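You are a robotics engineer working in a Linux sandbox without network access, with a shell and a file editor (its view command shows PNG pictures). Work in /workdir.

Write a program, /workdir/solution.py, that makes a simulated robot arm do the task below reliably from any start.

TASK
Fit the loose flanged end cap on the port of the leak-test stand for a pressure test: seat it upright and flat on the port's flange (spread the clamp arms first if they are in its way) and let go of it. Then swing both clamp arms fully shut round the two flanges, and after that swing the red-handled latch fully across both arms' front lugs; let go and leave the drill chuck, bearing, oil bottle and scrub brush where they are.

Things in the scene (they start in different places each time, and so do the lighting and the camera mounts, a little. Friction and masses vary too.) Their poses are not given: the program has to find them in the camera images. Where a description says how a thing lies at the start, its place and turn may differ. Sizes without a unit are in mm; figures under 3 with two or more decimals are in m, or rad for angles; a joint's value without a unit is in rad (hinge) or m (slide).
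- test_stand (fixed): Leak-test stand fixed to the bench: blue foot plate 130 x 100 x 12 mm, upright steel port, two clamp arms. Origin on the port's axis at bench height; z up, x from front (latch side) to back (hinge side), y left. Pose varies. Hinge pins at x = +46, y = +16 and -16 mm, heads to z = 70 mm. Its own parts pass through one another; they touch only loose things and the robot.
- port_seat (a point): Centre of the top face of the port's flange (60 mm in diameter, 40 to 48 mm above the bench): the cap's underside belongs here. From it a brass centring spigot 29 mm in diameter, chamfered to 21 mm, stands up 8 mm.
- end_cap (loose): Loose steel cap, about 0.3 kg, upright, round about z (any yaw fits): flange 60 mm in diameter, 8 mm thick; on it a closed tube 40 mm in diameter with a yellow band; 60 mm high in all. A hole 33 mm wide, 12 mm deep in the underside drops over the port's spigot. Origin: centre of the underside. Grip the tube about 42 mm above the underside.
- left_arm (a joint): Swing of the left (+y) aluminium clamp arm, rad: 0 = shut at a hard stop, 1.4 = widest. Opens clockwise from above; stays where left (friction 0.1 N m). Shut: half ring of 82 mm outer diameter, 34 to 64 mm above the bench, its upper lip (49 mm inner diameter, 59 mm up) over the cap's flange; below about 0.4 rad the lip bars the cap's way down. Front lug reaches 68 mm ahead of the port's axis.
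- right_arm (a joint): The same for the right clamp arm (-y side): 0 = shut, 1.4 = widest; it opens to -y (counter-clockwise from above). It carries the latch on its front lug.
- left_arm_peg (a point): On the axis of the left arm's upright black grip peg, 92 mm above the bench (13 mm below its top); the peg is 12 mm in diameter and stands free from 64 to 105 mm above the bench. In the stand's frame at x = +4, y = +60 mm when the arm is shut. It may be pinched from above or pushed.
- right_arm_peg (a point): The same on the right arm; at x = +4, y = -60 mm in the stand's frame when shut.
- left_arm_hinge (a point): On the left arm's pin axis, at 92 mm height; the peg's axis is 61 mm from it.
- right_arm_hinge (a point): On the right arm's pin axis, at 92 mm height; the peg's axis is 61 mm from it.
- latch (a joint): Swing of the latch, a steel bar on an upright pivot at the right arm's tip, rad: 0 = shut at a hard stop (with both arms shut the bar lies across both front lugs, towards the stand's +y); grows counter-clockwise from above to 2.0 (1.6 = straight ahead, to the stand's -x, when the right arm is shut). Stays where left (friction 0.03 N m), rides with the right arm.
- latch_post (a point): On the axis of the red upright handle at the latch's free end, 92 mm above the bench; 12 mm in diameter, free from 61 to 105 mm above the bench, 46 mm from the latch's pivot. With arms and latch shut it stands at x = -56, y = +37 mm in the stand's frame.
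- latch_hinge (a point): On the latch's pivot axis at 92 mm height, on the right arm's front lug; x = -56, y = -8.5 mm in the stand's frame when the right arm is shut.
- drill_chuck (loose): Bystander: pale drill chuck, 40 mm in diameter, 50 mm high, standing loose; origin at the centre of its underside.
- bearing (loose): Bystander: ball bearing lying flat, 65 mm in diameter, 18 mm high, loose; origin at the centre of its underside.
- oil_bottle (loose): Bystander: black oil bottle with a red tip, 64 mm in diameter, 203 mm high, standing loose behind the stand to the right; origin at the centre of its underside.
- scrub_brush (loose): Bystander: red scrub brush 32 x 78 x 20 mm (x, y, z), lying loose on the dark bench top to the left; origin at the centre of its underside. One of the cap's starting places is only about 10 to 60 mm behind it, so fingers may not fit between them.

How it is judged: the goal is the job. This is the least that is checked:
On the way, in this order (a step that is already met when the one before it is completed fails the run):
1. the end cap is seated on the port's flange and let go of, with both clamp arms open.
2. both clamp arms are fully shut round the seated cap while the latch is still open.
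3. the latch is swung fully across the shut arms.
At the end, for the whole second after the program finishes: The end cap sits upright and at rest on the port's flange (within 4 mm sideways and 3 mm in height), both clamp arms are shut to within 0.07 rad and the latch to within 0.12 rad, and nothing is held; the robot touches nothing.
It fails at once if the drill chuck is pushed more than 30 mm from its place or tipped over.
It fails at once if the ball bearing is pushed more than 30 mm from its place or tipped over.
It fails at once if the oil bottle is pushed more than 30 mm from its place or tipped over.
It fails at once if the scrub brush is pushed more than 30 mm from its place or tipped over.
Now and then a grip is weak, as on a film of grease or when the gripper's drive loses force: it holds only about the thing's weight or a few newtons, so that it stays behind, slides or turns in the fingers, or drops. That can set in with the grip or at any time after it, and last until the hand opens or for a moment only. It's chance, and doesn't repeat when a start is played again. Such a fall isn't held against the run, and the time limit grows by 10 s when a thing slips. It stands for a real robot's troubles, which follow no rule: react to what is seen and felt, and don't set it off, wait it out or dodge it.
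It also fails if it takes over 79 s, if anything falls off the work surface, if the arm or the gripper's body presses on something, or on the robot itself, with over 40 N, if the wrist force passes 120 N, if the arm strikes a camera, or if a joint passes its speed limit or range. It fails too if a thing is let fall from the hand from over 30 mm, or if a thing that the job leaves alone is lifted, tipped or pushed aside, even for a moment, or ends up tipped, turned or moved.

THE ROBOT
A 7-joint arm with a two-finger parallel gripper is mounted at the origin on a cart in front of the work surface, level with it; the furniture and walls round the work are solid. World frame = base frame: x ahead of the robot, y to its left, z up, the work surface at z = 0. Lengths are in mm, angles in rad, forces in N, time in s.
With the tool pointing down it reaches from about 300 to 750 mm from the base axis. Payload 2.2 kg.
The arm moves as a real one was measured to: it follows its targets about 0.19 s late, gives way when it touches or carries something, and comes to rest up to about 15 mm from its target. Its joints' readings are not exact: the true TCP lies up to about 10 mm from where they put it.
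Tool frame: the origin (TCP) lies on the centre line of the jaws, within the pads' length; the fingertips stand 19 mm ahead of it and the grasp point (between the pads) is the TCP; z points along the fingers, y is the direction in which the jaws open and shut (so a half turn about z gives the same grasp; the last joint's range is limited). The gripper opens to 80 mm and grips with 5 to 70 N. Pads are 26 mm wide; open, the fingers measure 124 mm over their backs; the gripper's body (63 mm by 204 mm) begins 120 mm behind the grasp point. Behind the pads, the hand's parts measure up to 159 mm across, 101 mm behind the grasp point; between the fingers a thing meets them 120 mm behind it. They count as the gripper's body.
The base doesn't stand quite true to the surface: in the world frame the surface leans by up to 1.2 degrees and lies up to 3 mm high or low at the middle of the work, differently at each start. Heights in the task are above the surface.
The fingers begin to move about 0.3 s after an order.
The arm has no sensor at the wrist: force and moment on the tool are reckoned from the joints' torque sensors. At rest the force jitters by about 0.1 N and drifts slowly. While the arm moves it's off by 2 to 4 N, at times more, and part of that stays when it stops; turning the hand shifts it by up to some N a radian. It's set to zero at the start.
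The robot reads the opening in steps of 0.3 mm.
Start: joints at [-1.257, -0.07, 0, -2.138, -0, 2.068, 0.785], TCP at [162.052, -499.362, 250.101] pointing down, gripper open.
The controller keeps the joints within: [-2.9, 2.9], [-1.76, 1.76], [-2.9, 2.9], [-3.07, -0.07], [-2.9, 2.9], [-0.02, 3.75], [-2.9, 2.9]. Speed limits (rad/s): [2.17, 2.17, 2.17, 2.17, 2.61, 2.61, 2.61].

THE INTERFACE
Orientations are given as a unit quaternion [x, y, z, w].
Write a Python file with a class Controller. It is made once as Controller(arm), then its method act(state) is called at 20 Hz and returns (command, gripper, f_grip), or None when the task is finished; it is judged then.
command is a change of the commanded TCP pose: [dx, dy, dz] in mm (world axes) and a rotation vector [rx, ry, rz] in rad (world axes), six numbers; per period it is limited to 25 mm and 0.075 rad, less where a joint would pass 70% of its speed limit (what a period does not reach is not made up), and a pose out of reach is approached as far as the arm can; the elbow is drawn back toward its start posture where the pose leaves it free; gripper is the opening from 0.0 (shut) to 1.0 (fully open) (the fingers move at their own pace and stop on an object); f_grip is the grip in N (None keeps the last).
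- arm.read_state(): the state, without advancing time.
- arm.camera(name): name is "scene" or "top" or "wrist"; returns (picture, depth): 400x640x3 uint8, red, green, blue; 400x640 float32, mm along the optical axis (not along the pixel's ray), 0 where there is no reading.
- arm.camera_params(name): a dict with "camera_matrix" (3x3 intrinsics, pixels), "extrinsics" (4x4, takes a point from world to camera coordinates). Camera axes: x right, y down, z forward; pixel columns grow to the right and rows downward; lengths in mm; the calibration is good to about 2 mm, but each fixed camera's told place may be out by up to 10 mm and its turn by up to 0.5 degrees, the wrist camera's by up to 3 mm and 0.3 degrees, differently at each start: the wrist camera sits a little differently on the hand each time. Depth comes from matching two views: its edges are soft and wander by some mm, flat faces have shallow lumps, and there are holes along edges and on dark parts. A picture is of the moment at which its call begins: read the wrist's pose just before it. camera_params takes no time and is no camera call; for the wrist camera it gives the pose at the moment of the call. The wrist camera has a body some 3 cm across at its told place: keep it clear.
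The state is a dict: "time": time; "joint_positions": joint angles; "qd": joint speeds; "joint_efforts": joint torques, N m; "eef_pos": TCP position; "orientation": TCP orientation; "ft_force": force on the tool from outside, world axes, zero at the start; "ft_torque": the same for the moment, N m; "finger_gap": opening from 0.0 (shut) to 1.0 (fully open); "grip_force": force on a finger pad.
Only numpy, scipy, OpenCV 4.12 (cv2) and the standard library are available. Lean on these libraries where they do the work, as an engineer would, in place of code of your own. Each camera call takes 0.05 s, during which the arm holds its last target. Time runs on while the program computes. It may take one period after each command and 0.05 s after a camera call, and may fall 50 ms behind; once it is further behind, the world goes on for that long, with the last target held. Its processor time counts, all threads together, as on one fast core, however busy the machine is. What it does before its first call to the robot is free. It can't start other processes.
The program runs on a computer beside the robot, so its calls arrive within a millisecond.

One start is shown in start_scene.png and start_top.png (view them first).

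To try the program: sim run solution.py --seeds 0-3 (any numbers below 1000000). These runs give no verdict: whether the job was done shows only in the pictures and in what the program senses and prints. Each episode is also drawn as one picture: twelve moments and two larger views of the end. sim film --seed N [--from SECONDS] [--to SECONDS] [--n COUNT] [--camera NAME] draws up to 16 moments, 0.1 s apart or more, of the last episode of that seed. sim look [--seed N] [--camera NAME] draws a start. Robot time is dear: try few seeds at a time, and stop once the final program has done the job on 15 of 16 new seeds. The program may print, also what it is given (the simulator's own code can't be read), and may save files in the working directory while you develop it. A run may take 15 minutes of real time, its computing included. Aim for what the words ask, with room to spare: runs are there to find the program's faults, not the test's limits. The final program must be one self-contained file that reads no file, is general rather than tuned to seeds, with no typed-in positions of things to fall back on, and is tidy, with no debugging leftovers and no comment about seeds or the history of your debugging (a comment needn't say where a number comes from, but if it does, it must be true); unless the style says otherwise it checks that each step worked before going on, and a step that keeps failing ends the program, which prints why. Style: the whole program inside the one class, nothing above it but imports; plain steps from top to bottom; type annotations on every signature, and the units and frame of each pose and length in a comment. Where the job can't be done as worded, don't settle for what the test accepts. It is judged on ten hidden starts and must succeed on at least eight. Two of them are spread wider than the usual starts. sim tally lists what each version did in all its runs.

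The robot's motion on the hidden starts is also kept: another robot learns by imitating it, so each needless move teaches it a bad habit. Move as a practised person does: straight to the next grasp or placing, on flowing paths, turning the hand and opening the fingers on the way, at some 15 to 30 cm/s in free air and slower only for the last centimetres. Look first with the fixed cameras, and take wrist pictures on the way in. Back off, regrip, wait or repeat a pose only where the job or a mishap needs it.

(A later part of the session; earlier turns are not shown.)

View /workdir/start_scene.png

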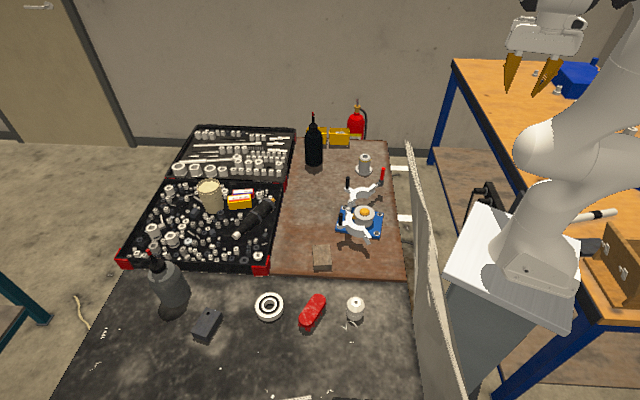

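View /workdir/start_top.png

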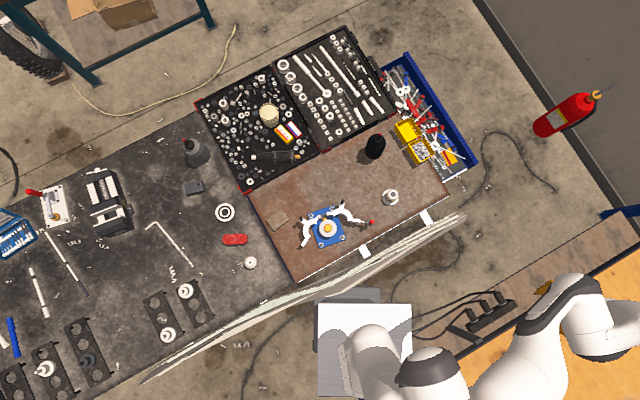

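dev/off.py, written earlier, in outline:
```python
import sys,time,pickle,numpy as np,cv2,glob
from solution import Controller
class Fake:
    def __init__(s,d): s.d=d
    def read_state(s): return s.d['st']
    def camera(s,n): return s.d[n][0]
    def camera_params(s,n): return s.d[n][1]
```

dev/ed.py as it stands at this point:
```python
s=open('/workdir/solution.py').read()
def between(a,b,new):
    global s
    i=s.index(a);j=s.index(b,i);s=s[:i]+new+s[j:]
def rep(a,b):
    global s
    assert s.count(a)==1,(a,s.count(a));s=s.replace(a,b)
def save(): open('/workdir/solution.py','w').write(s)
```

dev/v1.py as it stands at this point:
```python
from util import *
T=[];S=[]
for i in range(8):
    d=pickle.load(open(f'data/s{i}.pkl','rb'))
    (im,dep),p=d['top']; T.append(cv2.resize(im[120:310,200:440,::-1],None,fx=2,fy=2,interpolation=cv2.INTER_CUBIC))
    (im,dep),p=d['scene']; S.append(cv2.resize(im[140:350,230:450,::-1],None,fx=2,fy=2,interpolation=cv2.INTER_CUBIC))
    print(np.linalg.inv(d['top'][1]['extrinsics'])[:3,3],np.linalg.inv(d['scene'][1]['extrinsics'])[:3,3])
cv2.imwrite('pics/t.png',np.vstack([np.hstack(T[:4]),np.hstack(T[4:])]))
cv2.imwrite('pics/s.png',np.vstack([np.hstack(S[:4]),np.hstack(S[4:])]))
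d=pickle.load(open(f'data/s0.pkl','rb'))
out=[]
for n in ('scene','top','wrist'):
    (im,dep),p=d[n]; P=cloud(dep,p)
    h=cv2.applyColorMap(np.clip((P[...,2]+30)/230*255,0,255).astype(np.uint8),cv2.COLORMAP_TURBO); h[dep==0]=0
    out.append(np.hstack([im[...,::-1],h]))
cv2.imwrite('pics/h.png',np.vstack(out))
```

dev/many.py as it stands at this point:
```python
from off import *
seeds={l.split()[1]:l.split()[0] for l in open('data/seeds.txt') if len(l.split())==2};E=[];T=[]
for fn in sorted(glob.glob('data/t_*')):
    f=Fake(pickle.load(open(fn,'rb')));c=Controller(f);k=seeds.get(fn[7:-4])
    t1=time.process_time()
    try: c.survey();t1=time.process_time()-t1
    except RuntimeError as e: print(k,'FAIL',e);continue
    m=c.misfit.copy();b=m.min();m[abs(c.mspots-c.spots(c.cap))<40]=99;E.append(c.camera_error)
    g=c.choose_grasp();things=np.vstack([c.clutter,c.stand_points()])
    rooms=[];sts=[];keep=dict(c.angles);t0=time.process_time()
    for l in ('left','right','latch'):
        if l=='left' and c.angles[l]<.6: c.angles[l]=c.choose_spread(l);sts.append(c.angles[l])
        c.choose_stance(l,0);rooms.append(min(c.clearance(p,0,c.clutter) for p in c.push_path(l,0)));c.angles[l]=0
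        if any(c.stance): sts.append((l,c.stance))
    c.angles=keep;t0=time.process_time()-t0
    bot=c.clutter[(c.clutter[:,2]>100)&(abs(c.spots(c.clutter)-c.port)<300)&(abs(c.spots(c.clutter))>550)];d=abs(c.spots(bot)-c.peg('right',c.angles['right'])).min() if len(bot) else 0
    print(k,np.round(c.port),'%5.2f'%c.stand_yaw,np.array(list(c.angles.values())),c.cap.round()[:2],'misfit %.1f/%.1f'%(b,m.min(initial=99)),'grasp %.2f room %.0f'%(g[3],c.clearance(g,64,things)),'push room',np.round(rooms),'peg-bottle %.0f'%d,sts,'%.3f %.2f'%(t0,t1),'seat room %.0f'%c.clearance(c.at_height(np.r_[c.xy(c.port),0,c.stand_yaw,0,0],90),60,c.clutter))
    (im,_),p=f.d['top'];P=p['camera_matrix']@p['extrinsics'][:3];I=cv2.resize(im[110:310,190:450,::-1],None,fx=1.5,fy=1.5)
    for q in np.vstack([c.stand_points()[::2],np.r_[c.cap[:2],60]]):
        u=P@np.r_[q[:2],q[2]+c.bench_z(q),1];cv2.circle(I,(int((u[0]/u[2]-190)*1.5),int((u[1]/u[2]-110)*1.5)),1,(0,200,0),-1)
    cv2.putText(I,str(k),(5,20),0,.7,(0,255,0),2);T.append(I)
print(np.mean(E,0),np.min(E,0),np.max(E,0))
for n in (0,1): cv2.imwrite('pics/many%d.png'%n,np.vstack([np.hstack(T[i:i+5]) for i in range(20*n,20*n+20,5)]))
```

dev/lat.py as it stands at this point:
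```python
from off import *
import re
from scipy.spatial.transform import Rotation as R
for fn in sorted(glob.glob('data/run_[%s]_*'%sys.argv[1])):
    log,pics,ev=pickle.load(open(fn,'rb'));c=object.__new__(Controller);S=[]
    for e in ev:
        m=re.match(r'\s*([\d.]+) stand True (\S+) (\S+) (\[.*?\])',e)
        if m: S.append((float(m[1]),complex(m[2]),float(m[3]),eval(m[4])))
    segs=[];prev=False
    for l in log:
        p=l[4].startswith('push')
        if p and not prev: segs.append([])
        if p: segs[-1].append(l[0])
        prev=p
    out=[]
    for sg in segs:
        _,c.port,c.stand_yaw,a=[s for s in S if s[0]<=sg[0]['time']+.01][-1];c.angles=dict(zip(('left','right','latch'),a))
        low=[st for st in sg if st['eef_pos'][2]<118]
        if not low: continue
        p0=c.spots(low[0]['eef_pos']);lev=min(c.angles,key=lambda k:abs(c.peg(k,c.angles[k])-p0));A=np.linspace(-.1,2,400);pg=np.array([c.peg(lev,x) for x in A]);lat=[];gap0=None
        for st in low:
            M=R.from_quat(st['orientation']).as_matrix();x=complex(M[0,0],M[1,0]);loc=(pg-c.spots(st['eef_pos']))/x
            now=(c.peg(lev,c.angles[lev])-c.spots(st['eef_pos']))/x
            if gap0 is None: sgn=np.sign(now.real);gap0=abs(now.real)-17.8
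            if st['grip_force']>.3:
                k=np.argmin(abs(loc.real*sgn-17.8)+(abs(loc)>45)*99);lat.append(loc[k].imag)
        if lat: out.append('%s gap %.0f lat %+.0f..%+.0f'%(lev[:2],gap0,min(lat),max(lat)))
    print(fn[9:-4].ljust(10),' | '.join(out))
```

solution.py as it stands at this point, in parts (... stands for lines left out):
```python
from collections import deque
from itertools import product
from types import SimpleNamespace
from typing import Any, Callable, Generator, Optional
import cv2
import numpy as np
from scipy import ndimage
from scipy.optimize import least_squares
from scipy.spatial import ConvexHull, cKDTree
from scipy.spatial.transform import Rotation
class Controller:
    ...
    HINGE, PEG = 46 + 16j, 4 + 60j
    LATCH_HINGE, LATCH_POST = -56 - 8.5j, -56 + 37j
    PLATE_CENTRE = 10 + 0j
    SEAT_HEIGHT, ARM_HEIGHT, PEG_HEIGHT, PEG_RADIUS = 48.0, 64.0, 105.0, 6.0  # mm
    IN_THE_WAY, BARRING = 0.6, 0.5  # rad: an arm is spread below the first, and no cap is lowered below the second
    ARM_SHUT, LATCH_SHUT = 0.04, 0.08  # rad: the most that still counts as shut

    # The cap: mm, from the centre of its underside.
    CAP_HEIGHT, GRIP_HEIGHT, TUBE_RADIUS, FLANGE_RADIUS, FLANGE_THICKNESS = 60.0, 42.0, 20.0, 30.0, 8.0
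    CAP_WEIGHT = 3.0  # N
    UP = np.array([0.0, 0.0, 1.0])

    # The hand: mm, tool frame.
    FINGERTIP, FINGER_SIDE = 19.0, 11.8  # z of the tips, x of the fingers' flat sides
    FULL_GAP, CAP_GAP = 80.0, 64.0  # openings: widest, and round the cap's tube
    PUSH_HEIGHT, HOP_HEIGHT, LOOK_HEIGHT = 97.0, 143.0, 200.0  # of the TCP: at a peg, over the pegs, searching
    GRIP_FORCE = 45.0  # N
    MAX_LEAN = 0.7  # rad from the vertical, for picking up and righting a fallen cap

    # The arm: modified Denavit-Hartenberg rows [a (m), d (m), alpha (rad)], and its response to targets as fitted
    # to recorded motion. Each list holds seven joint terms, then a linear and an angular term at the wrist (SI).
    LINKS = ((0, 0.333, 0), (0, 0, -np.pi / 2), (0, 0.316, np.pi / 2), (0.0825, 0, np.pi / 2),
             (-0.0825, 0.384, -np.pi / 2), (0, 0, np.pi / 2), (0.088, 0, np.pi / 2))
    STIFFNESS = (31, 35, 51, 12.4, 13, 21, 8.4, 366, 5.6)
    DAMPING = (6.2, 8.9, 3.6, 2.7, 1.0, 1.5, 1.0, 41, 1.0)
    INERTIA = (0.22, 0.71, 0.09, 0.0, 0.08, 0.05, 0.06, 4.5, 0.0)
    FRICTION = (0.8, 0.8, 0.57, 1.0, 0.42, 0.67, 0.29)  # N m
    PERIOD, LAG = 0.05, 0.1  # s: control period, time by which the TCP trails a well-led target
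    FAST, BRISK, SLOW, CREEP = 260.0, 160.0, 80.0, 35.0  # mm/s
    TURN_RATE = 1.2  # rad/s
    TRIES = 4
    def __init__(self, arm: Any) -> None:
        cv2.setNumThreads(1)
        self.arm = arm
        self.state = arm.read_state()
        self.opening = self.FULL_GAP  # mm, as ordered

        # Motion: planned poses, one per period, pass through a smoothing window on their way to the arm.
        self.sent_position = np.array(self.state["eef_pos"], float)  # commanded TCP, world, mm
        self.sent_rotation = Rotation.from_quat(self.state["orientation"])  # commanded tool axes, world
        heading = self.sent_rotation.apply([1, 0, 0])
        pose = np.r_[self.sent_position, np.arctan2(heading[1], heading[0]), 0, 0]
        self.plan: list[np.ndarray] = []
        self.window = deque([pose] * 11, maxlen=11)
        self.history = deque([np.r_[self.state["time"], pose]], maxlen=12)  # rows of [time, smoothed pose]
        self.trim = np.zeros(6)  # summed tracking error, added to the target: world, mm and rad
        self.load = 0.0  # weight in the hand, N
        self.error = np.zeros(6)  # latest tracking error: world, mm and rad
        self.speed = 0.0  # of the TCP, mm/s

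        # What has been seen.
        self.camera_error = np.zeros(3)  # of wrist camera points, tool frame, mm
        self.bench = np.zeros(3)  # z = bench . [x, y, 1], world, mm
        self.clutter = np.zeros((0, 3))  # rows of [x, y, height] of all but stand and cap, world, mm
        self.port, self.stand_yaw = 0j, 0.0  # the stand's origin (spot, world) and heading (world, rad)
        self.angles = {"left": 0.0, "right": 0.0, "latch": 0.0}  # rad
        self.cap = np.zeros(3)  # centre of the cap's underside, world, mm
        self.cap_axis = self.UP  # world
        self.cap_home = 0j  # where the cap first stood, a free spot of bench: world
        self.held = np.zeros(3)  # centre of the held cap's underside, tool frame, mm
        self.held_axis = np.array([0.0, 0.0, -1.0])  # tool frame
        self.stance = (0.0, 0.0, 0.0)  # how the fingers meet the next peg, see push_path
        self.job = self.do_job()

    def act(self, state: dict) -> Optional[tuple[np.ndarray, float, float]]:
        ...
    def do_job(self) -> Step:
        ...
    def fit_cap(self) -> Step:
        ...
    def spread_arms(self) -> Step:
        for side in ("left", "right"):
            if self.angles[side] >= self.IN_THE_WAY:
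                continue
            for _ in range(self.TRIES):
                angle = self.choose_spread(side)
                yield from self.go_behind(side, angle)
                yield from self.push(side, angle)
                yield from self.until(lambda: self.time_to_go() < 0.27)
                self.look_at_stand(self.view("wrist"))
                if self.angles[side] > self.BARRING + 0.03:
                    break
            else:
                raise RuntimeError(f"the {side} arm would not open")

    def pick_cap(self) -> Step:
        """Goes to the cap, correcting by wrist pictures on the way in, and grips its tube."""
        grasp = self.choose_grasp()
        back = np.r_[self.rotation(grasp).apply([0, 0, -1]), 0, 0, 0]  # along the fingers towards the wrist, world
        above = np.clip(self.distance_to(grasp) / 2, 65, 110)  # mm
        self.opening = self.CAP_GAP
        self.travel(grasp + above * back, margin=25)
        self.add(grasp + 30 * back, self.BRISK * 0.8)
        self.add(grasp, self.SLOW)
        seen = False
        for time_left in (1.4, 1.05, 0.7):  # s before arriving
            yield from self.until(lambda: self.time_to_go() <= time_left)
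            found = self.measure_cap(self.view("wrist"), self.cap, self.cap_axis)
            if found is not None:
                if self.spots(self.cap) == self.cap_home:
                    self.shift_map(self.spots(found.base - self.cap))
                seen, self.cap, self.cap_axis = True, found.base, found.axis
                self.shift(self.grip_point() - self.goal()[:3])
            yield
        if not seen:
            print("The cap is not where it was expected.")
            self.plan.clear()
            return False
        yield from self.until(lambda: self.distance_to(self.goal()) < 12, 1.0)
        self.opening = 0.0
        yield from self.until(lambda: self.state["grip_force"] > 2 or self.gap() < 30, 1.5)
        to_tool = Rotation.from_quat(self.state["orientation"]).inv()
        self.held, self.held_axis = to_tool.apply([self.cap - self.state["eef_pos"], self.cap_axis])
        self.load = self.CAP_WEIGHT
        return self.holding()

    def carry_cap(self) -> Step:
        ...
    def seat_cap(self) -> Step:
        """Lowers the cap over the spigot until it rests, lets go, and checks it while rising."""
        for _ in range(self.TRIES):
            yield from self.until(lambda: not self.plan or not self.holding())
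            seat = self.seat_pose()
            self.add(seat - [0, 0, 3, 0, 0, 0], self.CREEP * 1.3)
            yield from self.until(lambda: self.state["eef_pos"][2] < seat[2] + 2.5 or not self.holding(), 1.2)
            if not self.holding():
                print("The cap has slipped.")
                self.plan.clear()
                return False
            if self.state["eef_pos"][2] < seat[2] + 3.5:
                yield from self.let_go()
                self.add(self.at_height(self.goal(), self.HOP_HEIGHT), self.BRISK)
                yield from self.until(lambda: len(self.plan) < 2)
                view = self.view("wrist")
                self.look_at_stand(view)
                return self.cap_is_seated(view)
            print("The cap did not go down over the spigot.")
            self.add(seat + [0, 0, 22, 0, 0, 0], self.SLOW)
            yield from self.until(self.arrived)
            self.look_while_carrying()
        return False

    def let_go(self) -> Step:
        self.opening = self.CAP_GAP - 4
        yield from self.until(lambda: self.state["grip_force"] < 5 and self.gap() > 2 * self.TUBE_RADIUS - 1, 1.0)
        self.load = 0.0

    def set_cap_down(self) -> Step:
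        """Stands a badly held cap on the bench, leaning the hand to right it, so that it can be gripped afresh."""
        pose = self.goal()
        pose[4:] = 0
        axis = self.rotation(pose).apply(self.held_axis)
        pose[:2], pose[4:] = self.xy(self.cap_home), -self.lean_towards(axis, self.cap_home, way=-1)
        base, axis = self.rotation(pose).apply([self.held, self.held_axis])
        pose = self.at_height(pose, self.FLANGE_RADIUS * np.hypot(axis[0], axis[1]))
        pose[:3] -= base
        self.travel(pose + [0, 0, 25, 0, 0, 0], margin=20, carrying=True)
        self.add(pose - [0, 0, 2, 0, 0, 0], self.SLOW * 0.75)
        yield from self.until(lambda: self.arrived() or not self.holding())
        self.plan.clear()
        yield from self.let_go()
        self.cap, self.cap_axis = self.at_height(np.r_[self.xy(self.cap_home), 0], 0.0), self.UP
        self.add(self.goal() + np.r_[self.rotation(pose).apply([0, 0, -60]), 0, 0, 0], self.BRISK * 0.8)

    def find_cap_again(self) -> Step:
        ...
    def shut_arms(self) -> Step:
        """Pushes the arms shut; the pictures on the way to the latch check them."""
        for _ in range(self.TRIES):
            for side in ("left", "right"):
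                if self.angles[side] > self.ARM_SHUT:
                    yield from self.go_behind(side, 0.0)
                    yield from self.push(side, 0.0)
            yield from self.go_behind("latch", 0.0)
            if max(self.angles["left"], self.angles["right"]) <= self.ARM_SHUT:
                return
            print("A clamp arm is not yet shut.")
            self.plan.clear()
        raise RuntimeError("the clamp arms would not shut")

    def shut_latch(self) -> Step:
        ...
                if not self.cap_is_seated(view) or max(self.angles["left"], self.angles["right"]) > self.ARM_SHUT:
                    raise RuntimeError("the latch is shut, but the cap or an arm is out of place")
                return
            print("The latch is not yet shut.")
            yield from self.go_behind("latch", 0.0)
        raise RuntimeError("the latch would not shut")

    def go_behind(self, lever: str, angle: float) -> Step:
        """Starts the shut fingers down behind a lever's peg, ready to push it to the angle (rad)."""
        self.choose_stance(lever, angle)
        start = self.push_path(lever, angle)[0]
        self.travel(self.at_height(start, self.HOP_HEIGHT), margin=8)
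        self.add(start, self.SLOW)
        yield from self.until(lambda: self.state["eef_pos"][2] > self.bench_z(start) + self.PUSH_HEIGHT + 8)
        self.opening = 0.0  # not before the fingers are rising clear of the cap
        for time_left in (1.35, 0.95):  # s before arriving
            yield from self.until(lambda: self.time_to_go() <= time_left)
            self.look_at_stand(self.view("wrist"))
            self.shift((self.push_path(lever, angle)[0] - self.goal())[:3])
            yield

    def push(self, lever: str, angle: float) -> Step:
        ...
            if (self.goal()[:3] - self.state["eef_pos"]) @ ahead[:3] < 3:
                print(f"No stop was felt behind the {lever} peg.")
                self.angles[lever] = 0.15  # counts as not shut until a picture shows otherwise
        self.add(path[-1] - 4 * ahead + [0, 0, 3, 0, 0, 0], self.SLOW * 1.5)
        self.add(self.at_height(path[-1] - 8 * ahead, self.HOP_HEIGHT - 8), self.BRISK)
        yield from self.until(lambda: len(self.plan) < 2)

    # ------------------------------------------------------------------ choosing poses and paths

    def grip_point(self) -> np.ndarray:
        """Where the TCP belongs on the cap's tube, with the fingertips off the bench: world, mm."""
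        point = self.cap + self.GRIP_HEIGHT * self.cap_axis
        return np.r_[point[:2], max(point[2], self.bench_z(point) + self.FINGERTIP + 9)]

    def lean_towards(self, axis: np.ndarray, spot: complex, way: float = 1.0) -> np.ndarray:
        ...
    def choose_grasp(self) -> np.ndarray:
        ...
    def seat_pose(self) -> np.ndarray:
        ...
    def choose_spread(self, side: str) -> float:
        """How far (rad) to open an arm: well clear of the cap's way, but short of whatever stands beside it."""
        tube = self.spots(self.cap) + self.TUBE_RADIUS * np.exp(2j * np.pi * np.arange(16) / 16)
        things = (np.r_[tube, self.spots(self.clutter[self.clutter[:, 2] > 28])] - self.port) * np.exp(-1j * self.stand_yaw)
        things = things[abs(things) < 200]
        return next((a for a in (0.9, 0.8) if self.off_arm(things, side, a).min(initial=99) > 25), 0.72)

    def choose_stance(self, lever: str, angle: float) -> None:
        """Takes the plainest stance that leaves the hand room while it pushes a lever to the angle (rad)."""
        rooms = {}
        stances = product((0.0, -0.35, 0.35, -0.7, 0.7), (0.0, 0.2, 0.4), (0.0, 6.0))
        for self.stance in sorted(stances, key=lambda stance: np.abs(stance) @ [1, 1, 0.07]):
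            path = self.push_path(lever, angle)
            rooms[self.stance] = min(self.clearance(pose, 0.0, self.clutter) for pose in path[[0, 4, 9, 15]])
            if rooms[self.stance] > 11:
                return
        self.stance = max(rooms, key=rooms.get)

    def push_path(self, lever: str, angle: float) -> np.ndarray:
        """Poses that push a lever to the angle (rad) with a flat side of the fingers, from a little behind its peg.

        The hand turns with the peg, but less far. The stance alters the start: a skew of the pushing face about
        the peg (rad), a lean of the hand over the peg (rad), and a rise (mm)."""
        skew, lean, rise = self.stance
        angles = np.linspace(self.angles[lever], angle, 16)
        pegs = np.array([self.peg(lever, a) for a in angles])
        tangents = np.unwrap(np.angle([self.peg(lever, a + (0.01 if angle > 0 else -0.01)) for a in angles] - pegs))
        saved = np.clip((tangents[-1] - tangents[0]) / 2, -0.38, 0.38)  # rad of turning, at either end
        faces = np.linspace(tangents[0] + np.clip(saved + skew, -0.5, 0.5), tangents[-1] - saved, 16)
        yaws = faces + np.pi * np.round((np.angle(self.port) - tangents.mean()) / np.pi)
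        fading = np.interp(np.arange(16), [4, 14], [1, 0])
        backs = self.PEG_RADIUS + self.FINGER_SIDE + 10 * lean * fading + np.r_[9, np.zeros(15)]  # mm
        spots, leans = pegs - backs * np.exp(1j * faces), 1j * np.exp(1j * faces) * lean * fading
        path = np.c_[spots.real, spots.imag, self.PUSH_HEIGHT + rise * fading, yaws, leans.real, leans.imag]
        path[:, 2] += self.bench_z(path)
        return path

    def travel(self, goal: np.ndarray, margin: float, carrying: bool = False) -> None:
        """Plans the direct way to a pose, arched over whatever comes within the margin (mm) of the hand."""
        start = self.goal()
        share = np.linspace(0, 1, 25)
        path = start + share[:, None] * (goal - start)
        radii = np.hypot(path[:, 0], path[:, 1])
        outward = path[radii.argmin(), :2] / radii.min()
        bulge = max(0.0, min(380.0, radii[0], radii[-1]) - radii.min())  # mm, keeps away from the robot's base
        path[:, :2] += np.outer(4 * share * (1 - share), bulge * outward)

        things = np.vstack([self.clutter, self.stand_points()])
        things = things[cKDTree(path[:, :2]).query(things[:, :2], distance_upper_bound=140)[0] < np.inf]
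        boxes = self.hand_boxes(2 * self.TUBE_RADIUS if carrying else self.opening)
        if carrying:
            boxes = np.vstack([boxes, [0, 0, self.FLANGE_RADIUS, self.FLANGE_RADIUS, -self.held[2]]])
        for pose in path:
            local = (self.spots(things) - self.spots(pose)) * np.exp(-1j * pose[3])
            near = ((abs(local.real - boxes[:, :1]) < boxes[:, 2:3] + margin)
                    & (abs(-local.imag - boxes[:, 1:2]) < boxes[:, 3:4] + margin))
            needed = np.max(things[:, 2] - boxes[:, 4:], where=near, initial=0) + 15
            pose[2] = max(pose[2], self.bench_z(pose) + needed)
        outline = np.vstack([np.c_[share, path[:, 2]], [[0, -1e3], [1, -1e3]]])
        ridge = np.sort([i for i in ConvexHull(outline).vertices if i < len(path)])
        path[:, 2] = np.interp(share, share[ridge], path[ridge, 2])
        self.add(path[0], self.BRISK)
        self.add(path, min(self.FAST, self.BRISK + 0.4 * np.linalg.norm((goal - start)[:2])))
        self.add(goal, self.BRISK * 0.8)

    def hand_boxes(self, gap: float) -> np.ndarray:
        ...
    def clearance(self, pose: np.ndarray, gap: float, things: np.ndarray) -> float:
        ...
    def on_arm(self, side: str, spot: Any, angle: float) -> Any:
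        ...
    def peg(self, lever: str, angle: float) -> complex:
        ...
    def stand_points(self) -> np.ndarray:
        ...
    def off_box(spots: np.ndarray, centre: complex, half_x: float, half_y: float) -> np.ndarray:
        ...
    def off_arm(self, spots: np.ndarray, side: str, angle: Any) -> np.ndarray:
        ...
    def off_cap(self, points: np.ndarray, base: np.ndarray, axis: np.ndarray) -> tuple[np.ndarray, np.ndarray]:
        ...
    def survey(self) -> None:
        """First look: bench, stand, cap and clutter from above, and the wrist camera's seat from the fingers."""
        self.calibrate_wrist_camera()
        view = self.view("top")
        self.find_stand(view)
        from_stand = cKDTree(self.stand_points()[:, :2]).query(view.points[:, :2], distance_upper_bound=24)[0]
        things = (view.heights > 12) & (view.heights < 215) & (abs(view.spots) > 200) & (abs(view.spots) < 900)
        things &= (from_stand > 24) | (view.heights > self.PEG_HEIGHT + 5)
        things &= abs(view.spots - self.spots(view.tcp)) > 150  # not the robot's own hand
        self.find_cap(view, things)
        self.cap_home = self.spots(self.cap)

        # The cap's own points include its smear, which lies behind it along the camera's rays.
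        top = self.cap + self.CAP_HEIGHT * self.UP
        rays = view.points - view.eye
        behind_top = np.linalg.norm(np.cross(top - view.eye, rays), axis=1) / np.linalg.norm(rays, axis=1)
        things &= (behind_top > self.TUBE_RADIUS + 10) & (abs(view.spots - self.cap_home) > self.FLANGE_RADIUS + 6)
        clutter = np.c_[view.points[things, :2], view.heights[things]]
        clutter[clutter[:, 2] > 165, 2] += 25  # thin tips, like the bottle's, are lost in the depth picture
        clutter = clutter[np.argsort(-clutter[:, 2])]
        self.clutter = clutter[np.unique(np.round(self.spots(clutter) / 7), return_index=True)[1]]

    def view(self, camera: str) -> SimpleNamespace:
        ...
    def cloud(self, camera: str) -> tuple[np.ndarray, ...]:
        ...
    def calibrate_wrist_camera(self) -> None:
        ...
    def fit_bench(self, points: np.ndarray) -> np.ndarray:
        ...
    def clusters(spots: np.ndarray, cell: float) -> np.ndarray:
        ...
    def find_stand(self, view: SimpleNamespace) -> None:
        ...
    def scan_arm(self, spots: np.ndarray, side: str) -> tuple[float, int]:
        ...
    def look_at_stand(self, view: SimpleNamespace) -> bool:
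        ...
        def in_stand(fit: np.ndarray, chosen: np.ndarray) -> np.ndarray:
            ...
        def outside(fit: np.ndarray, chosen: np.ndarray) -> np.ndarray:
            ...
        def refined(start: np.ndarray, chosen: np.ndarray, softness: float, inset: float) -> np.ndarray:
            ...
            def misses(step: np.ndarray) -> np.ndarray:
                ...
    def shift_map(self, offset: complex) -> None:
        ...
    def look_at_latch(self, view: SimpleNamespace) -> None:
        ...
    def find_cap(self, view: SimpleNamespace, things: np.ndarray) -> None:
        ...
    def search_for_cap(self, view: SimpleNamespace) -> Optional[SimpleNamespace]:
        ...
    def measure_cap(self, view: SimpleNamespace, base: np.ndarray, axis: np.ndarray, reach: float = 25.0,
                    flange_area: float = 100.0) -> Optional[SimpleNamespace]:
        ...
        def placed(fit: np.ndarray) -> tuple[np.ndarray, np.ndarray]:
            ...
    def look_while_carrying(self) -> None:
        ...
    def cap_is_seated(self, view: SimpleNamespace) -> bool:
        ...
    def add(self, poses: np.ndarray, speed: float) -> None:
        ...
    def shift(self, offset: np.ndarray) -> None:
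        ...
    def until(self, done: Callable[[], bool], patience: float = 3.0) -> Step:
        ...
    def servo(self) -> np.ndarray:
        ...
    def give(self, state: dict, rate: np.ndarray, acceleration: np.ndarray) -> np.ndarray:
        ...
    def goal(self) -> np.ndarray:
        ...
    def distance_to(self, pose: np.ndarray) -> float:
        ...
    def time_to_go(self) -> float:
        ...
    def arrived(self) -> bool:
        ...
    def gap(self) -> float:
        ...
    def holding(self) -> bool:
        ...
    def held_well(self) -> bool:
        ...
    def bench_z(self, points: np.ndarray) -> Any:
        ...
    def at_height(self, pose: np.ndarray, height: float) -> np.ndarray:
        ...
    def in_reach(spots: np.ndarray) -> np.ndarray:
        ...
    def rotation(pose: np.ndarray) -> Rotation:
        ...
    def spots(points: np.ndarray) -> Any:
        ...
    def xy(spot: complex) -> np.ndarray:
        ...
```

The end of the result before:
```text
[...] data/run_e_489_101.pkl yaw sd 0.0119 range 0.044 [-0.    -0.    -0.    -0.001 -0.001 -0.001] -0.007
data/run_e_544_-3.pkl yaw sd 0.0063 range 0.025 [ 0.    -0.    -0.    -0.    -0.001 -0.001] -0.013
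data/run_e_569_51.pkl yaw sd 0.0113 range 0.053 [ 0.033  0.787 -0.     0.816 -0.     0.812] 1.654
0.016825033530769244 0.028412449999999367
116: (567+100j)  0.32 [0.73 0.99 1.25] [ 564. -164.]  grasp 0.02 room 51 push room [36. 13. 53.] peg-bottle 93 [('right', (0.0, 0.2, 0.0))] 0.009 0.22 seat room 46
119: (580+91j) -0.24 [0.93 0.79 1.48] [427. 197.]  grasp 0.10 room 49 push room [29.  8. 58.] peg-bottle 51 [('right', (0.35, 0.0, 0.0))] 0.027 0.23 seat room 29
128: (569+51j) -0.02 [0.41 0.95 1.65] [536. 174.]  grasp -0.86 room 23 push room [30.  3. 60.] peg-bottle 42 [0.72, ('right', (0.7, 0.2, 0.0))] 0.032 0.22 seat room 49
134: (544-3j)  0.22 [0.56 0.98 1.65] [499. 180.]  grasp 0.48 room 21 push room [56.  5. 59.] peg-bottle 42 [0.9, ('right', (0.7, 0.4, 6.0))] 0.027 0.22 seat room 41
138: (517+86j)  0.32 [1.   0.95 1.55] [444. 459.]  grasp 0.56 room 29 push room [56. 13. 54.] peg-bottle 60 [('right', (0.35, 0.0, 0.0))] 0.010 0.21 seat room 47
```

```bash
cd /workdir; export OPENBLAS_NUM_THREADS=1; cat > dev/v9.py <<'E'
from off import *
from scipy.optimize import least_squares
out=[]
for name in ('e_569_51','e_544_-3','d_571_26'):
    log,pics,ev=pickle.load(open('data/run_%s.pkl'%name,'rb'))
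    f=Fake({'st':pics[0][1],'wrist':(pics[0][2],pics[0][3]),'top':(pics[1][2],pics[1][3])});c=Controller(f);c.survey();B=[]
    for n,st,im,p in pics[2:-2]:
        if st['time']>14.: break
        f.d={'st':st,'wrist':(im,p)};v=c.view('wrist');c.look_at_stand(v)
        if st['time']>9: m=(abs(v.spots-c.port)<220)&(v.spots.real>c.port.real+50)&(v.heights>75)&(abs(v.spots-c.peg('right',c.angles['right']))>18)&(v.spots.imag<c.port.imag);B.append(np.c_[(v.spots[m]-c.port).real,(v.spots[m]-c.port).imag,v.heights[m]])
    B=np.vstack(B);I=np.zeros((600,600,3),np.uint8);J=I.copy();px=lambda s:(int(300-(s.imag+70)*3),int(300-(s.real-120)*3))
    col=lambda h:cv2.applyColorMap(np.uint8([[np.clip((h-40)*1.5,0,255)]]),cv2.COLORMAP_TURBO)[0,0].tolist()
    W=B[(B[:,2]<125)];cc=least_squares(lambda q:np.hypot(*(W[:,:2]-q).T)-32,B[:,:2].mean(0)+[20,0],loss='cauchy').x;cc=complex(*cc)
    for b in B[::3]: cv2.circle(I,px(complex(*b[:2])),1,col(b[2]));cv2.circle(J,(int(abs(complex(*b[:2])-cc)*6),int(620-b[2]*2.8)),1,(0,255,0))
    for b in c.clutter:
        if b[2]>50: s=complex(*b[:2])-c.port;cv2.circle(I,px(s),5,col(b[2]),1);cv2.circle(J,(int(abs(s-cc)*6),int(620-b[2]*2.8)),4,(0,0,255))
    for h in range(50,210,25): cv2.putText(J,str(h),(560,int(620-h*2.8)),0,.4,(255,255,255))
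    cv2.line(J,(192,0),(192,600),(255,255,255))
    pg=c.peg('right',c.angles['right'])-c.port;cv2.circle(I,px(cc),96,(255,255,255));cv2.circle(I,px(pg),18,(255,255,255),2);print(name,'peg to axis',abs(pg-cc))
    c.choose_stance('right',0);P=c.push_path('right',0);print(c.stance)
    for p in P[[0,4]]:
        for b,w,cl in ((-19,2,(0,255,0)),(43,28,(0,255,255))):
            q=c.rotation(p).apply([[12,w,-b],[-12,w,-b],[-12,-w,-b],[12,-w,-b]])+p[:3];cv2.polylines(I,[np.int32([px(s-c.port) for s in c.spots(q)])],True,cl)
    out.append(np.vstack([I,J]))
cv2.imwrite('pics/h.png',np.hstack(out))
E
python3 dev/v9.py
```

View /workdir/pics/h.png

```text
e_569_51 peg to axis 71.14850748566235
(0.35, 0.0, 0.0)
e_544_-3 peg to axis 68.71176268229296
(0.7, 0.4, 6.0)
d_571_26 peg to axis 84.90819523212393
(0.0, 0.0, 0.0)
```

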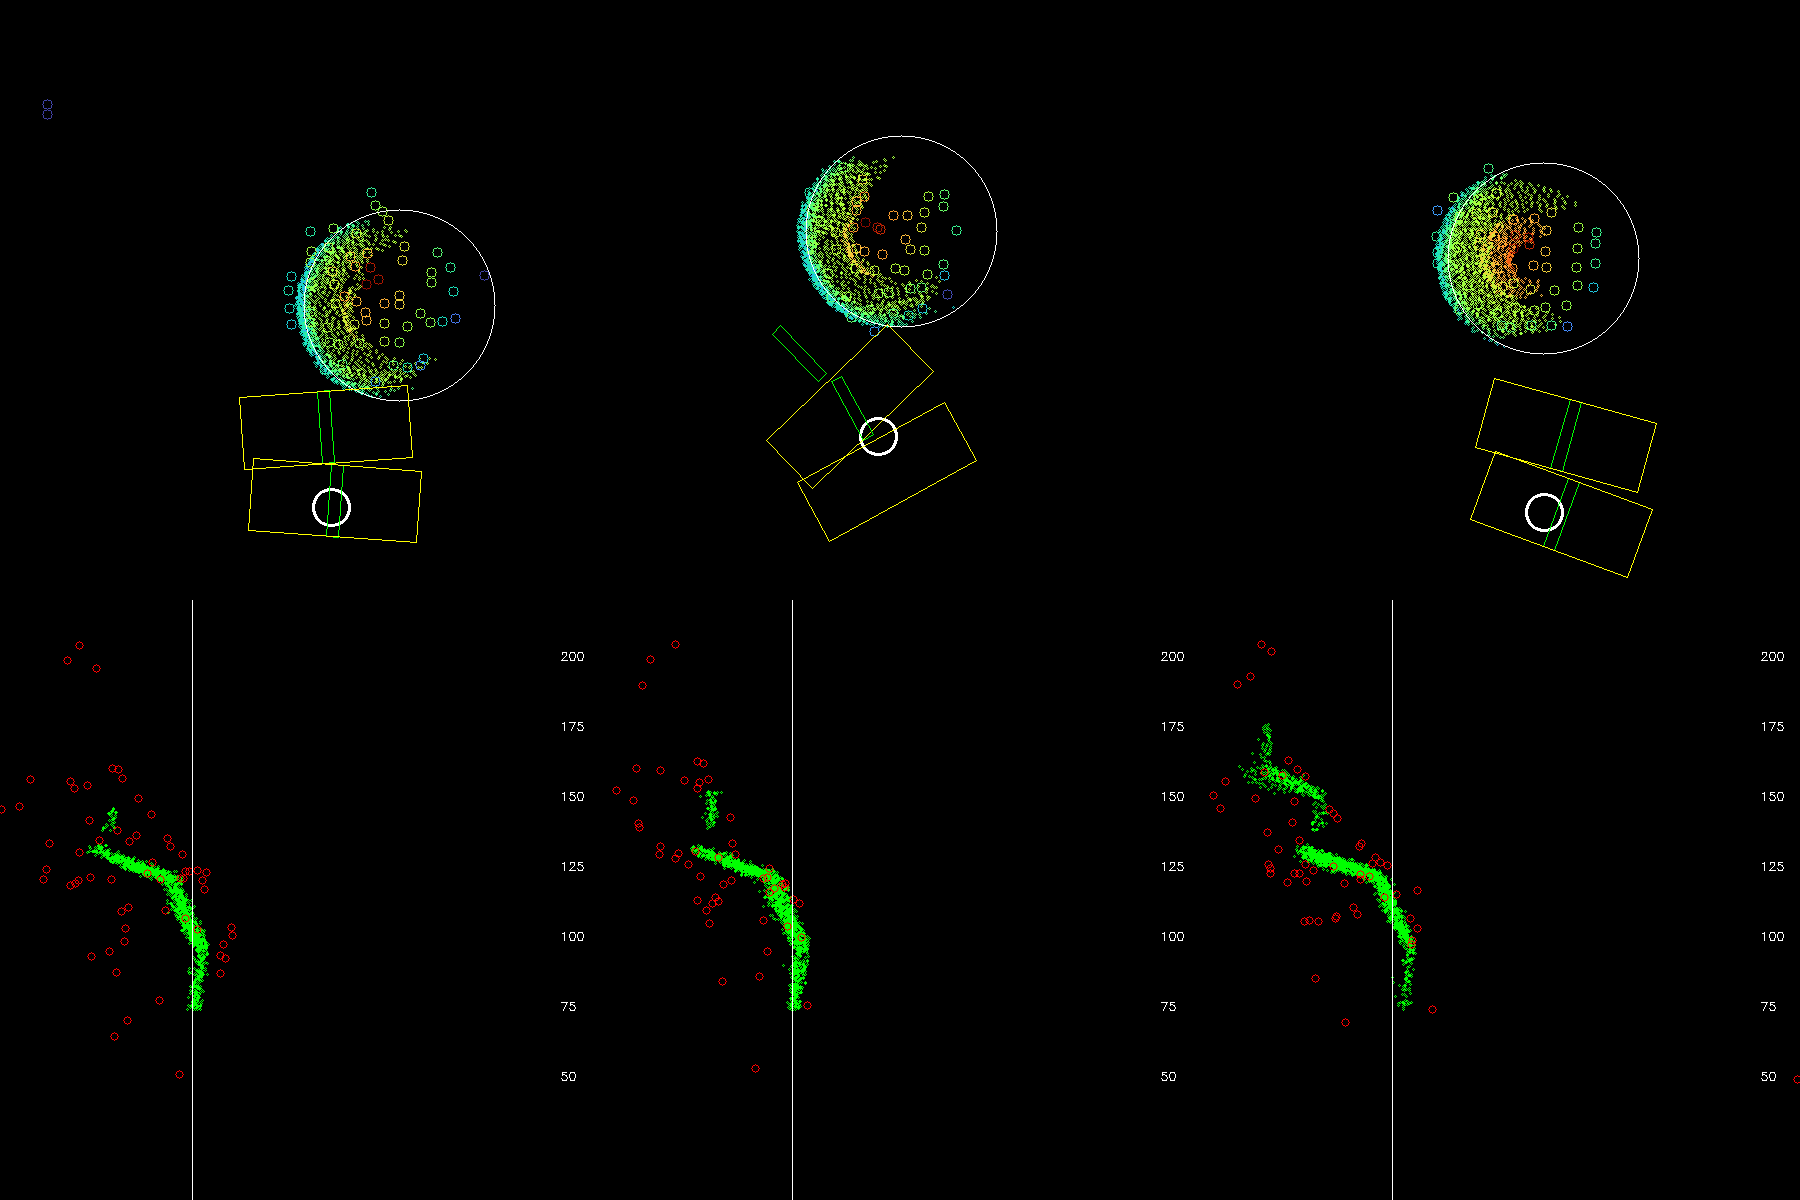

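```bash
cd /workdir; export OPENBLAS_NUM_THREADS=1; cat > dev/v10.py <<'E'
from off import *
from scipy.optimize import least_squares
for fn in sorted(glob.glob('data/run_[cde]_*')):
    log,pics,ev=pickle.load(open(fn,'rb'))
    f=Fake({'st':pics[0][1],'wrist':(pics[0][2],pics[0][3]),'top':(pics[1][2],pics[1][3])});c=Controller(f);c.survey();B=[]
    v=c.view('top');near=(abs(v.spots-(680-30j))<110)&(v.heights<215);G=[]
    for lo,hi in ((112,135),(115,215),(140,165)): s=v.spots[near&(v.heights>lo)&(v.heights<hi)];G.append(s.mean()-c.port)
    s=v.spots[near&(v.heights>112)];G.append(complex(*cv2.minEnclosingCircle(np.c_[s.real,s.imag].astype('f'))[0])-c.port)
    for n,st,im,p in pics[2:-2]:
        if st['time']>14.: break
        f.d={'st':st,'wrist':(im,p)};v=c.view('wrist');c.look_at_stand(v)
        if st['time']>8: m=(abs(v.spots-c.port-G[0])<40)&(v.heights>30)&(v.heights<95);B.append(v.spots[m]-c.port)
    B=np.hstack(B)
    if len(B)<300: continue
    q=least_squares(lambda q:abs(B-complex(*q))-32,c.xy(G[0]),loss='cauchy').x;print(fn,len(B),[np.round(g-complex(*q)) for g in G])
E
python3 dev/v10.py
```

```text
data/run_c_480_98.pkl 1630 [np.complex128(-12+18j), np.complex128(-9+15j), np.complex128(-4+13j), np.complex128(-1+11j)]
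data/run_c_546_92.pkl 4016 [np.complex128(-7+12j), np.complex128(-2+11j), np.complex128(2+9j), np.complex128(3+8j)]
data/run_d_531_-9.pkl 1605 [np.complex128(-13+15j), np.complex128(-9+14j), np.complex128(-4+13j), np.complex128(-4+12j)]
data/run_d_536_116.pkl 1619 [np.complex128(-10+9j), np.complex128(-6+8j), np.complex128(-2+8j), np.complex128(-0+5j)]
data/run_d_542_63.pkl 1749 [np.complex128(-10+10j), np.complex128(-6+7j), np.complex128(-2+5j), np.complex128(-2+5j)]
data/run_d_571_26.pkl 480 [np.complex128(-6+12j), np.complex128(-2+10j), np.complex128(2+8j), np.complex128(1+10j)]
data/run_d_575_52.pkl 514 [np.complex128(-4+7j), np.complex128(-1+5j), np.complex128(3+3j), np.complex128(5+1j)]
data/run_e_432_11.pkl 309 [np.complex128(-14+13j), np.complex128(-10+12j), np.complex128(-7+13j), np.complex128(-5+11j)]
data/run_e_489_101.pkl 1811 [np.complex128(-8+9j), np.complex128(-5+9j), np.complex128(1+8j), np.complex128(-1+6j)]
data/run_e_544_-3.pkl 2194 [np.complex128(-11+11j), np.complex128(-6+10j), np.complex128(-1+10j), np.complex128(-3+8j)]
data/run_e_569_51.pkl 1822 [np.complex128(14j), np.complex128(2+13j), np.complex128(4+12j), np.complex128(6+10j)]
```

```bash
cd /workdir; export OPENBLAS_NUM_THREADS=1; sed -i 's/q=least_squares(lambda q:abs(B-complex(\*q))-32,c.xy(G\[0\]),loss=.cauchy.).x;print(fn,len(B),\[np.round(g-complex(\*q)) for g in G\])/q=least_squares(lambda q:abs(B-complex(*q[:2]))-q[2],np.r_[c.xy(G[2]),30],loss="cauchy").x;print(fn,len(B),q[2].round(1),np.round(np.array(G)-complex(*q[:2])))/' dev/v10.py; python3 dev/v10.py
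```

```text
data/run_c_480_98.pkl 1630 30.5 [-11.+16.j  -8.+13.j  -4.+12.j   0. +9.j]
data/run_c_546_92.pkl 4016 29.9 [-6.+10.j -2. +9.j  2. +7.j  3. +6.j]
data/run_d_531_-9.pkl 1605 30.7 [-12.+14.j  -8.+13.j  -3.+12.j  -3.+11.j]
data/run_d_536_116.pkl 1619 28.8 [-8.+6.j -5.+5.j -0.+4.j  1.+2.j]
data/run_d_542_63.pkl 1749 29.7 [-7.+9.j -3.+7.j  1.+5.j  1.+5.j]
data/run_d_571_26.pkl 480 30.7 [-5.+11.j -2. +9.j  2. +7.j  2. +8.j]
data/run_d_575_52.pkl 514 31.5 [-4.+7.j -1.+4.j  3.+2.j  6.+1.j]
data/run_e_432_11.pkl 309 29.2 [-11.+15.j  -8.+14.j  -4.+14.j  -3.+13.j]
data/run_e_489_101.pkl 1811 29.4 [-7.+7.j -3.+7.j  3.+6.j  1.+3.j]
data/run_e_544_-3.pkl 2194 30.7 [-11.+9.j  -6.+9.j  -1.+8.j  -3.+7.j]
data/run_e_569_51.pkl 1822 31.1 [0.+13.j 2.+12.j 4.+11.j 6. +9.j]
```

```bash
cd /workdir; export OPENBLAS_NUM_THREADS=1; cat > dev/e6.py <<'E'
from ed import *
rep("FULL_GAP, CAP_GAP = 80.0, 64.0  # openings: widest, and round the cap's tube","FULL_GAP, CAP_GAP, PEG_GAP = 80.0, 64.0, 32.0  # openings: widest, round the cap's tube, round a peg")
rep("        self.stance = (0.0, 0.0, 0.0)  # how the fingers meet the next peg, see push_path\n",
    "        self.pinch, self.skew, self.rise = False, 0.0, 0.0  # how the fingers meet the next peg, see choose_stance\n")
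rep("""    # The hand: mm""","""    BOTTLE_RADIUS = 32.0  # mm

    # The hand: mm""")
between("    def go_behind(","    # ------------------------------------------------------------------ choosing",'''    def go_to_peg(self, lever: str, angle: float) -> Step:
        """Starts the fingers down at a lever's peg, ready to swing it to the angle (rad)."""
        self.choose_stance(lever, angle)
        start = self.swing_path(lever, angle)[0]
        gap = self.PEG_GAP if self.pinch else 0.0
        self.opening = max(self.opening, gap)
        self.travel(self.at_height(start, self.HOP_HEIGHT), margin=8)
        self.add(start, self.SLOW)
        yield from self.until(lambda: self.state["eef_pos"][2] > self.bench_z(start) + self.PUSH_HEIGHT + 8)
        self.opening = gap  # not before the fingers are rising clear of the cap
        for time_left in (1.35, 0.95):  # s before arriving
            yield from self.until(lambda: self.time_to_go() <= time_left)
            self.look_at_stand(self.view("wrist"))
            self.shift((self.swing_path(lever, angle)[0] - self.goal())[:3])
            yield

    def swing(self, lever: str, angle: float) -> Step:
        """Swings a lever round to the angle (rad), onto its stop if that is 0, and lifts the fingers away."""
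        path = self.swing_path(lever, angle)
        ahead = np.r_[np.cos(path[-1, 3]), np.sin(path[-1, 3]), 0, 0, 0, 0]  # square to the fingers' sides, world
        ahead *= np.sign(ahead @ (path[-1] - path[-3]))
        if self.pinch:
            yield from self.close_fingers(2 * self.PEG_RADIUS)
        self.add(path, self.SLOW * 1.3)
        self.angles[lever] = angle
        if angle == 0:
            self.add(path[-1] + 10 * ahead, self.CREEP)
            yield from self.until(lambda: not self.plan)
            trim = self.trim
            yield from self.until(lambda: self.speed < 6 or self.arrived())
            self.trim = trim  # what built up against the stop is no error of the arm's
            if (self.goal()[:3] - self.state["eef_pos"]) @ ahead[:3] < 3:
                print(f"No stop was felt behind the {lever} peg.")
                self.angles[lever] = 0.15  # counts as not shut until a picture shows otherwise
        if self.pinch:
            self.add(path[-1] + 3 * ahead, self.CREEP)
            yield from self.until(lambda: angle == 0 or self.time_to_go() < 0.3)
            yield from self.let_go(self.PEG_GAP - 4)
        self.add(path[-1] - 4 * ahead + [0, 0, 3, 0, 0, 0], self.SLOW * 1.5)
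        self.add(self.at_height(path[-1] - 8 * ahead, self.HOP_HEIGHT - 8), self.BRISK)
        yield from self.until(lambda: len(self.plan) < 2)

    def close_fingers(self, width: float) -> Step:
        """Grips a thing of that width (mm) as the hand comes to the end of its plan."""
        yield from self.until(lambda: self.distance_to(self.goal()) < 12, 1.0)
        self.opening = 0.0
        yield from self.until(lambda: self.state["grip_force"] > 2 and self.gap() < width + 2 or self.gap() < width - 8, 1.5)

    def let_go(self, gap: float) -> Step:
        """Opens the fingers to a gap (mm) and waits until they have begun to part."""
        parted = min(self.gap() + 1.5, gap - 1)
        self.opening = gap
        yield from self.until(lambda: self.state["grip_force"] < 5 and self.gap() > parted, 1.0)
        self.load = 0.0

''')
between("    def let_go(self) ->","    def set_cap_down","")
rep("""        yield from self.until(lambda: self.distance_to(self.goal()) < 12, 1.0)
        self.opening = 0.0
        yield from self.until(lambda: self.state["grip_force"] > 2 or self.gap() < 30, 1.5)
""","""        yield from self.close_fingers(2 * self.TUBE_RADIUS)
""")
between("    def choose_stance(","    def travel(",'''    def choose_stance(self, lever: str, angle: float) -> None:
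        """Takes the plainest way of swinging a lever to the angle (rad) that leaves the hand room.

        That is a push with the shut fingers, if need be begun with a skew about the peg (rad) or a rise (mm);
        where the fingers do not fit behind the peg, they pinch it."""
        rooms = {}
        stances = product((False, True), (0.0, 6.0), (0.0, -0.35, 0.35, -0.7, 0.7))
        for stance in stances:
            self.pinch, self.rise, self.skew = stance
            gap = self.PEG_GAP if self.pinch else 0.0
            rooms[stance] = min(self.clearance(pose, gap, self.clutter) for pose in self.swing_path(lever, angle)[::5])
            if rooms[stance] > 8:
                return
        self.pinch, self.rise, self.skew = max(rooms, key=rooms.get)

    def swing_path(self, lever: str, angle: float) -> np.ndarray:
        """Poses that take a lever to the angle (rad), with the fingers' flat sides facing along the peg's way."""
        angles = np.linspace(self.angles[lever], angle, 16)
        pegs = np.array([self.peg(lever, a) for a in angles])
        tangents = np.unwrap(np.angle([self.peg(lever, a + (0.01 if angle > 0 else -0.01)) for a in angles] - pegs))
        saved = 0.0 if self.pinch else np.clip((tangents[-1] - tangents[0]) / 2, -0.38, 0.38)  # turning, at either end
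        faces = np.linspace(tangents[0] + np.clip(saved + self.skew, -0.5, 0.5), tangents[-1] - saved, 16)
        yaws = faces + np.pi * np.round((np.angle(self.port) - tangents.mean()) / np.pi)
        backs = 0.0 if self.pinch else self.PEG_RADIUS + self.FINGER_SIDE + np.r_[9, np.zeros(15)]  # mm behind the peg
        spots = pegs - backs * np.exp(1j * faces)
        path = np.c_[spots.real, spots.imag, self.PUSH_HEIGHT + np.linspace(self.rise, 0, 16), yaws, np.zeros((16, 2))]
        path[:, 2] += self.bench_z(path)
        return path

''')
import ed
ed.s=ed.s.replace("self.go_behind(","self.go_to_peg(").replace("self.push(","self.swing(").replace("self.let_go()","self.let_go(self.CAP_GAP - 4)")
rep("""        clutter[clutter[:, 2] > 165, 2] += 25  # thin tips, like the bottle's, are lost in the depth picture
""","""        clutter = np.vstack([clutter, self.bottle_points(clutter)])
""")
rep("""    def view(""",'''    def bottle_points(self, clutter: np.ndarray) -> np.ndarray:
        """Rows [x, y, height] (world, mm) that fill in the dark wall and thin tip of each bottle in the clutter."""
        necks = self.spots(clutter[(clutter[:, 2] > 140) & (clutter[:, 2] < 165)])
        labels = self.clusters(necks, 20) if len(necks) else []
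        ring = np.exp(2j * np.pi * np.arange(32) / 32)
        rows = []
        for label in np.unique(labels):
            neck = necks[labels == label]
            if len(neck) > 8 and abs(neck - neck.mean()).max() < self.BOTTLE_RADIUS:
                for radius, height in self.BOTTLE_PROFILE:
                    rows += [[spot.real, spot.imag, height] for spot in neck.mean() + radius * ring]
        return np.reshape(rows, (-1, 3))

    def view(''')
rep("    BOTTLE_RADIUS = 32.0  # mm\n","    BOTTLE_PROFILE = ((32, 105), (26, 125), (14, 155), (5, 203))  # of the oil bottle: (radius, height), mm\n")
rep("< self.BOTTLE_RADIUS:","< 32:")
save()
E
python3 dev/e6.py; sed -i 's/c.push_path/c.swing_path/; s/c.clearance(p,0,c.clutter)/c.clearance(p,32*c.pinch,c.clutter)/; s/if any(c.stance): sts.append((l,c.stance))/if c.pinch or c.skew or c.rise: sts.append((l,c.pinch,c.skew,c.rise))/; s/.seat room %.0f.%/"tips %d"%(c.clutter[:,2]==203).sum(),&/' dev/many.py; sed -i "s/startswith('push')/startswith(('swing','close','let'))/" dev/lat.py; python3 dev/many.py | sort | sed 's/misfit [^ ]*//' | cut -c1-5,55-
```

```text
100: p 0.47 room 19 push room [11. 25. 55.] peg-bottle 117 [] 0.007 0.21 tips 10 seat room 47
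101: rasp -0.13 room 18 push room [38. 15. 56.] peg-bottle 65 [0.9] 0.007 0.19 tips 11 seat room 46
102: sp 0.33 room 20 push room [32. 12. 55.] peg-bottle 53 [('right', False, 0.35, 0.0)] 0.009 0.21 tips 12 seat room 32
103: sp 0.41 room 37 push room [56. 55. 23.] peg-bottle 127 [] 0.008 0.21 tips 12 seat room 49
104: asp 0.30 room 43 push room [29. 37. 48.] peg-bottle 82 [] 0.008 0.22 tips 8 seat room 50
105: asp -0.88 room 21 push room [56. 39. 47.] peg-bottle 109 [] 0.007 0.22 tips 4 seat room 48
106: sp -0.21 room 27 push room [38. 38. 58.] peg-bottle 80 [] 0.009 0.24 tips 13 seat room 50
107: sp 0.38 room 29 push room [56. 42. 50.] peg-bottle 93 [] 0.008 0.22 tips 13 seat room 46
108: sp 0.24 room 34 push room [27. 31. 52.] peg-bottle 74 [0.9] 0.008 0.20 tips 11 seat room 51
109: sp 0.28 room 25 push room [32. 18. 51.] peg-bottle 63 [] 0.008 0.22 tips 8 seat room 39
110: sp 0.41 room 40 push room [36. 45. 45.] peg-bottle 97 [0.9] 0.007 0.22 tips 10 seat room 52
111: rasp -0.05 room 31 push room [41. 17. 48.] peg-bottle 59 [] 0.008 0.21 tips 12 seat room 44
112: asp 0.23 room 42 push room [23. 13. 48.] peg-bottle 64 [0.9] 0.008 0.21 tips 12 seat room 37
113: rasp -0.14 room 33 push room [59. 59. 14.] peg-bottle 136 [] 0.007 0.21 tips 12 seat room 51
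114: sp 0.38 room 53 push room [58. 41. 42.] peg-bottle 89 [] 0.007 0.21 tips 12 seat room 48
115: rasp -1.17 room 19 push room [54. 59. 14.] peg-bottle 164 [0.9] 0.007 0.21 tips 12 seat room 48
116: grasp 0.02 room 51 push room [36. 14. 53.] peg-bottle 86 [] 0.008 0.20 tips 10 seat room 46
117: sp 0.38 room 34 push room [32. 25. 46.] peg-bottle 88 [] 0.007 0.21 tips 10 seat room 49
118: grasp -0.23 room 24 push room [32.  9. 57.] peg-bottle 49 [('right', False, -0.35, 0.0)] 0.009 0.19 tips 11 seat room 49
119: sp 0.10 room 49 push room [29. 29. 58.] peg-bottle 42 [('right', True, 0.0, 0.0)] 0.014 0.21 tips 10 seat room 32
120: sp 0.21 room 21 push room [45. 19. 27.] peg-bottle 72 [] 0.007 0.20 tips 11 seat room 48
121: asp -0.03 room 26 push room [37. 22. 48.] peg-bottle 115 [] 0.007 0.18 tips 9 seat room 46
122: rasp -0.29 room 51 push room [37. 33. 49.] peg-bottle 73 [] 0.007 0.22 tips 10 seat room 50
123: sp 0.12 room 49 push room [39. 27. 28.] peg-bottle 156 [0.9] 0.007 0.19 tips 12 seat room 53
124: asp 0.21 room 17 push room [55. 58. 45.] peg-bottle 164 [] 0.008 0.22 tips 11 seat room 50
125: asp -0.18 room 49 push room [21. 39. 47.] peg-bottle 139 [0.8] 0.008 0.20 tips 12 seat room 50
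126: asp 0.63 room 68 push room [59. 57. 45.] peg-bottle 206 [0.9] 0.008 0.20 tips 10 seat room 46
127: asp 0.14 room 24 push room [50. 45. 35.] peg-bottle 136 [0.72] 0.008 0.22 tips 8 seat room 49
128: sp -0.86 room 23 push room [30. 18. 60.] peg-bottle 37 [0.72, ('right', True, 0.0, 0.0)] 0.014 0.20 tips 10 seat room 47
129: sp 0.45 room 33 push room [52. 39. 12.] peg-bottle 132 [] 0.007 0.20 tips 8 seat room 50
130: sp 0.38 room 30 push room [39. 11. 56.] peg-bottle 59 [] 0.007 0.20 tips 10 seat room 38
131: sp 0.06 room 23 push room [60. 55. 29.] peg-bottle 139 [0.9] 0.007 0.21 tips 10 seat room 48
132: asp 0.56 room 32 push room [27. 39. 48.] peg-bottle 152 [] 0.008 0.20 tips 10 seat room 47
133: sp 0.39 room 24 push room [58. 39. 50.] peg-bottle 87 [] 0.007 0.21 tips 10 seat room 50
134: p 0.48 room 21 push room [56. 16. 59.] peg-bottle 35 [0.9, ('right', True, 0.0, 0.0)] 0.014 0.20 tips 14 seat room 41
135: grasp 0.08 room 21 push room [53. 57. 47.] peg-bottle 180 [0.9] 0.007 0.19 tips 10 seat room 45
136: sp -0.05 room 19 push room [57. 45. 44.] peg-bottle 146 [] 0.007 0.21 tips 11 seat room 48
137: asp 0.39 room 18 push room [51. 34. 51.] peg-bottle 74 [] 0.007 0.19 tips 12 seat room 49
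138: sp 0.56 room 29 push room [56. 14. 54.] peg-bottle 51 [('right', False, 0.7, 0.0)] 0.010 0.19 tips 12 seat room 47
139: grasp -0.23 room 31 push room [18. 60. 46.] peg-bottle 162 [] 0.009 0.21 tips 11 seat room 51
[0.08
```

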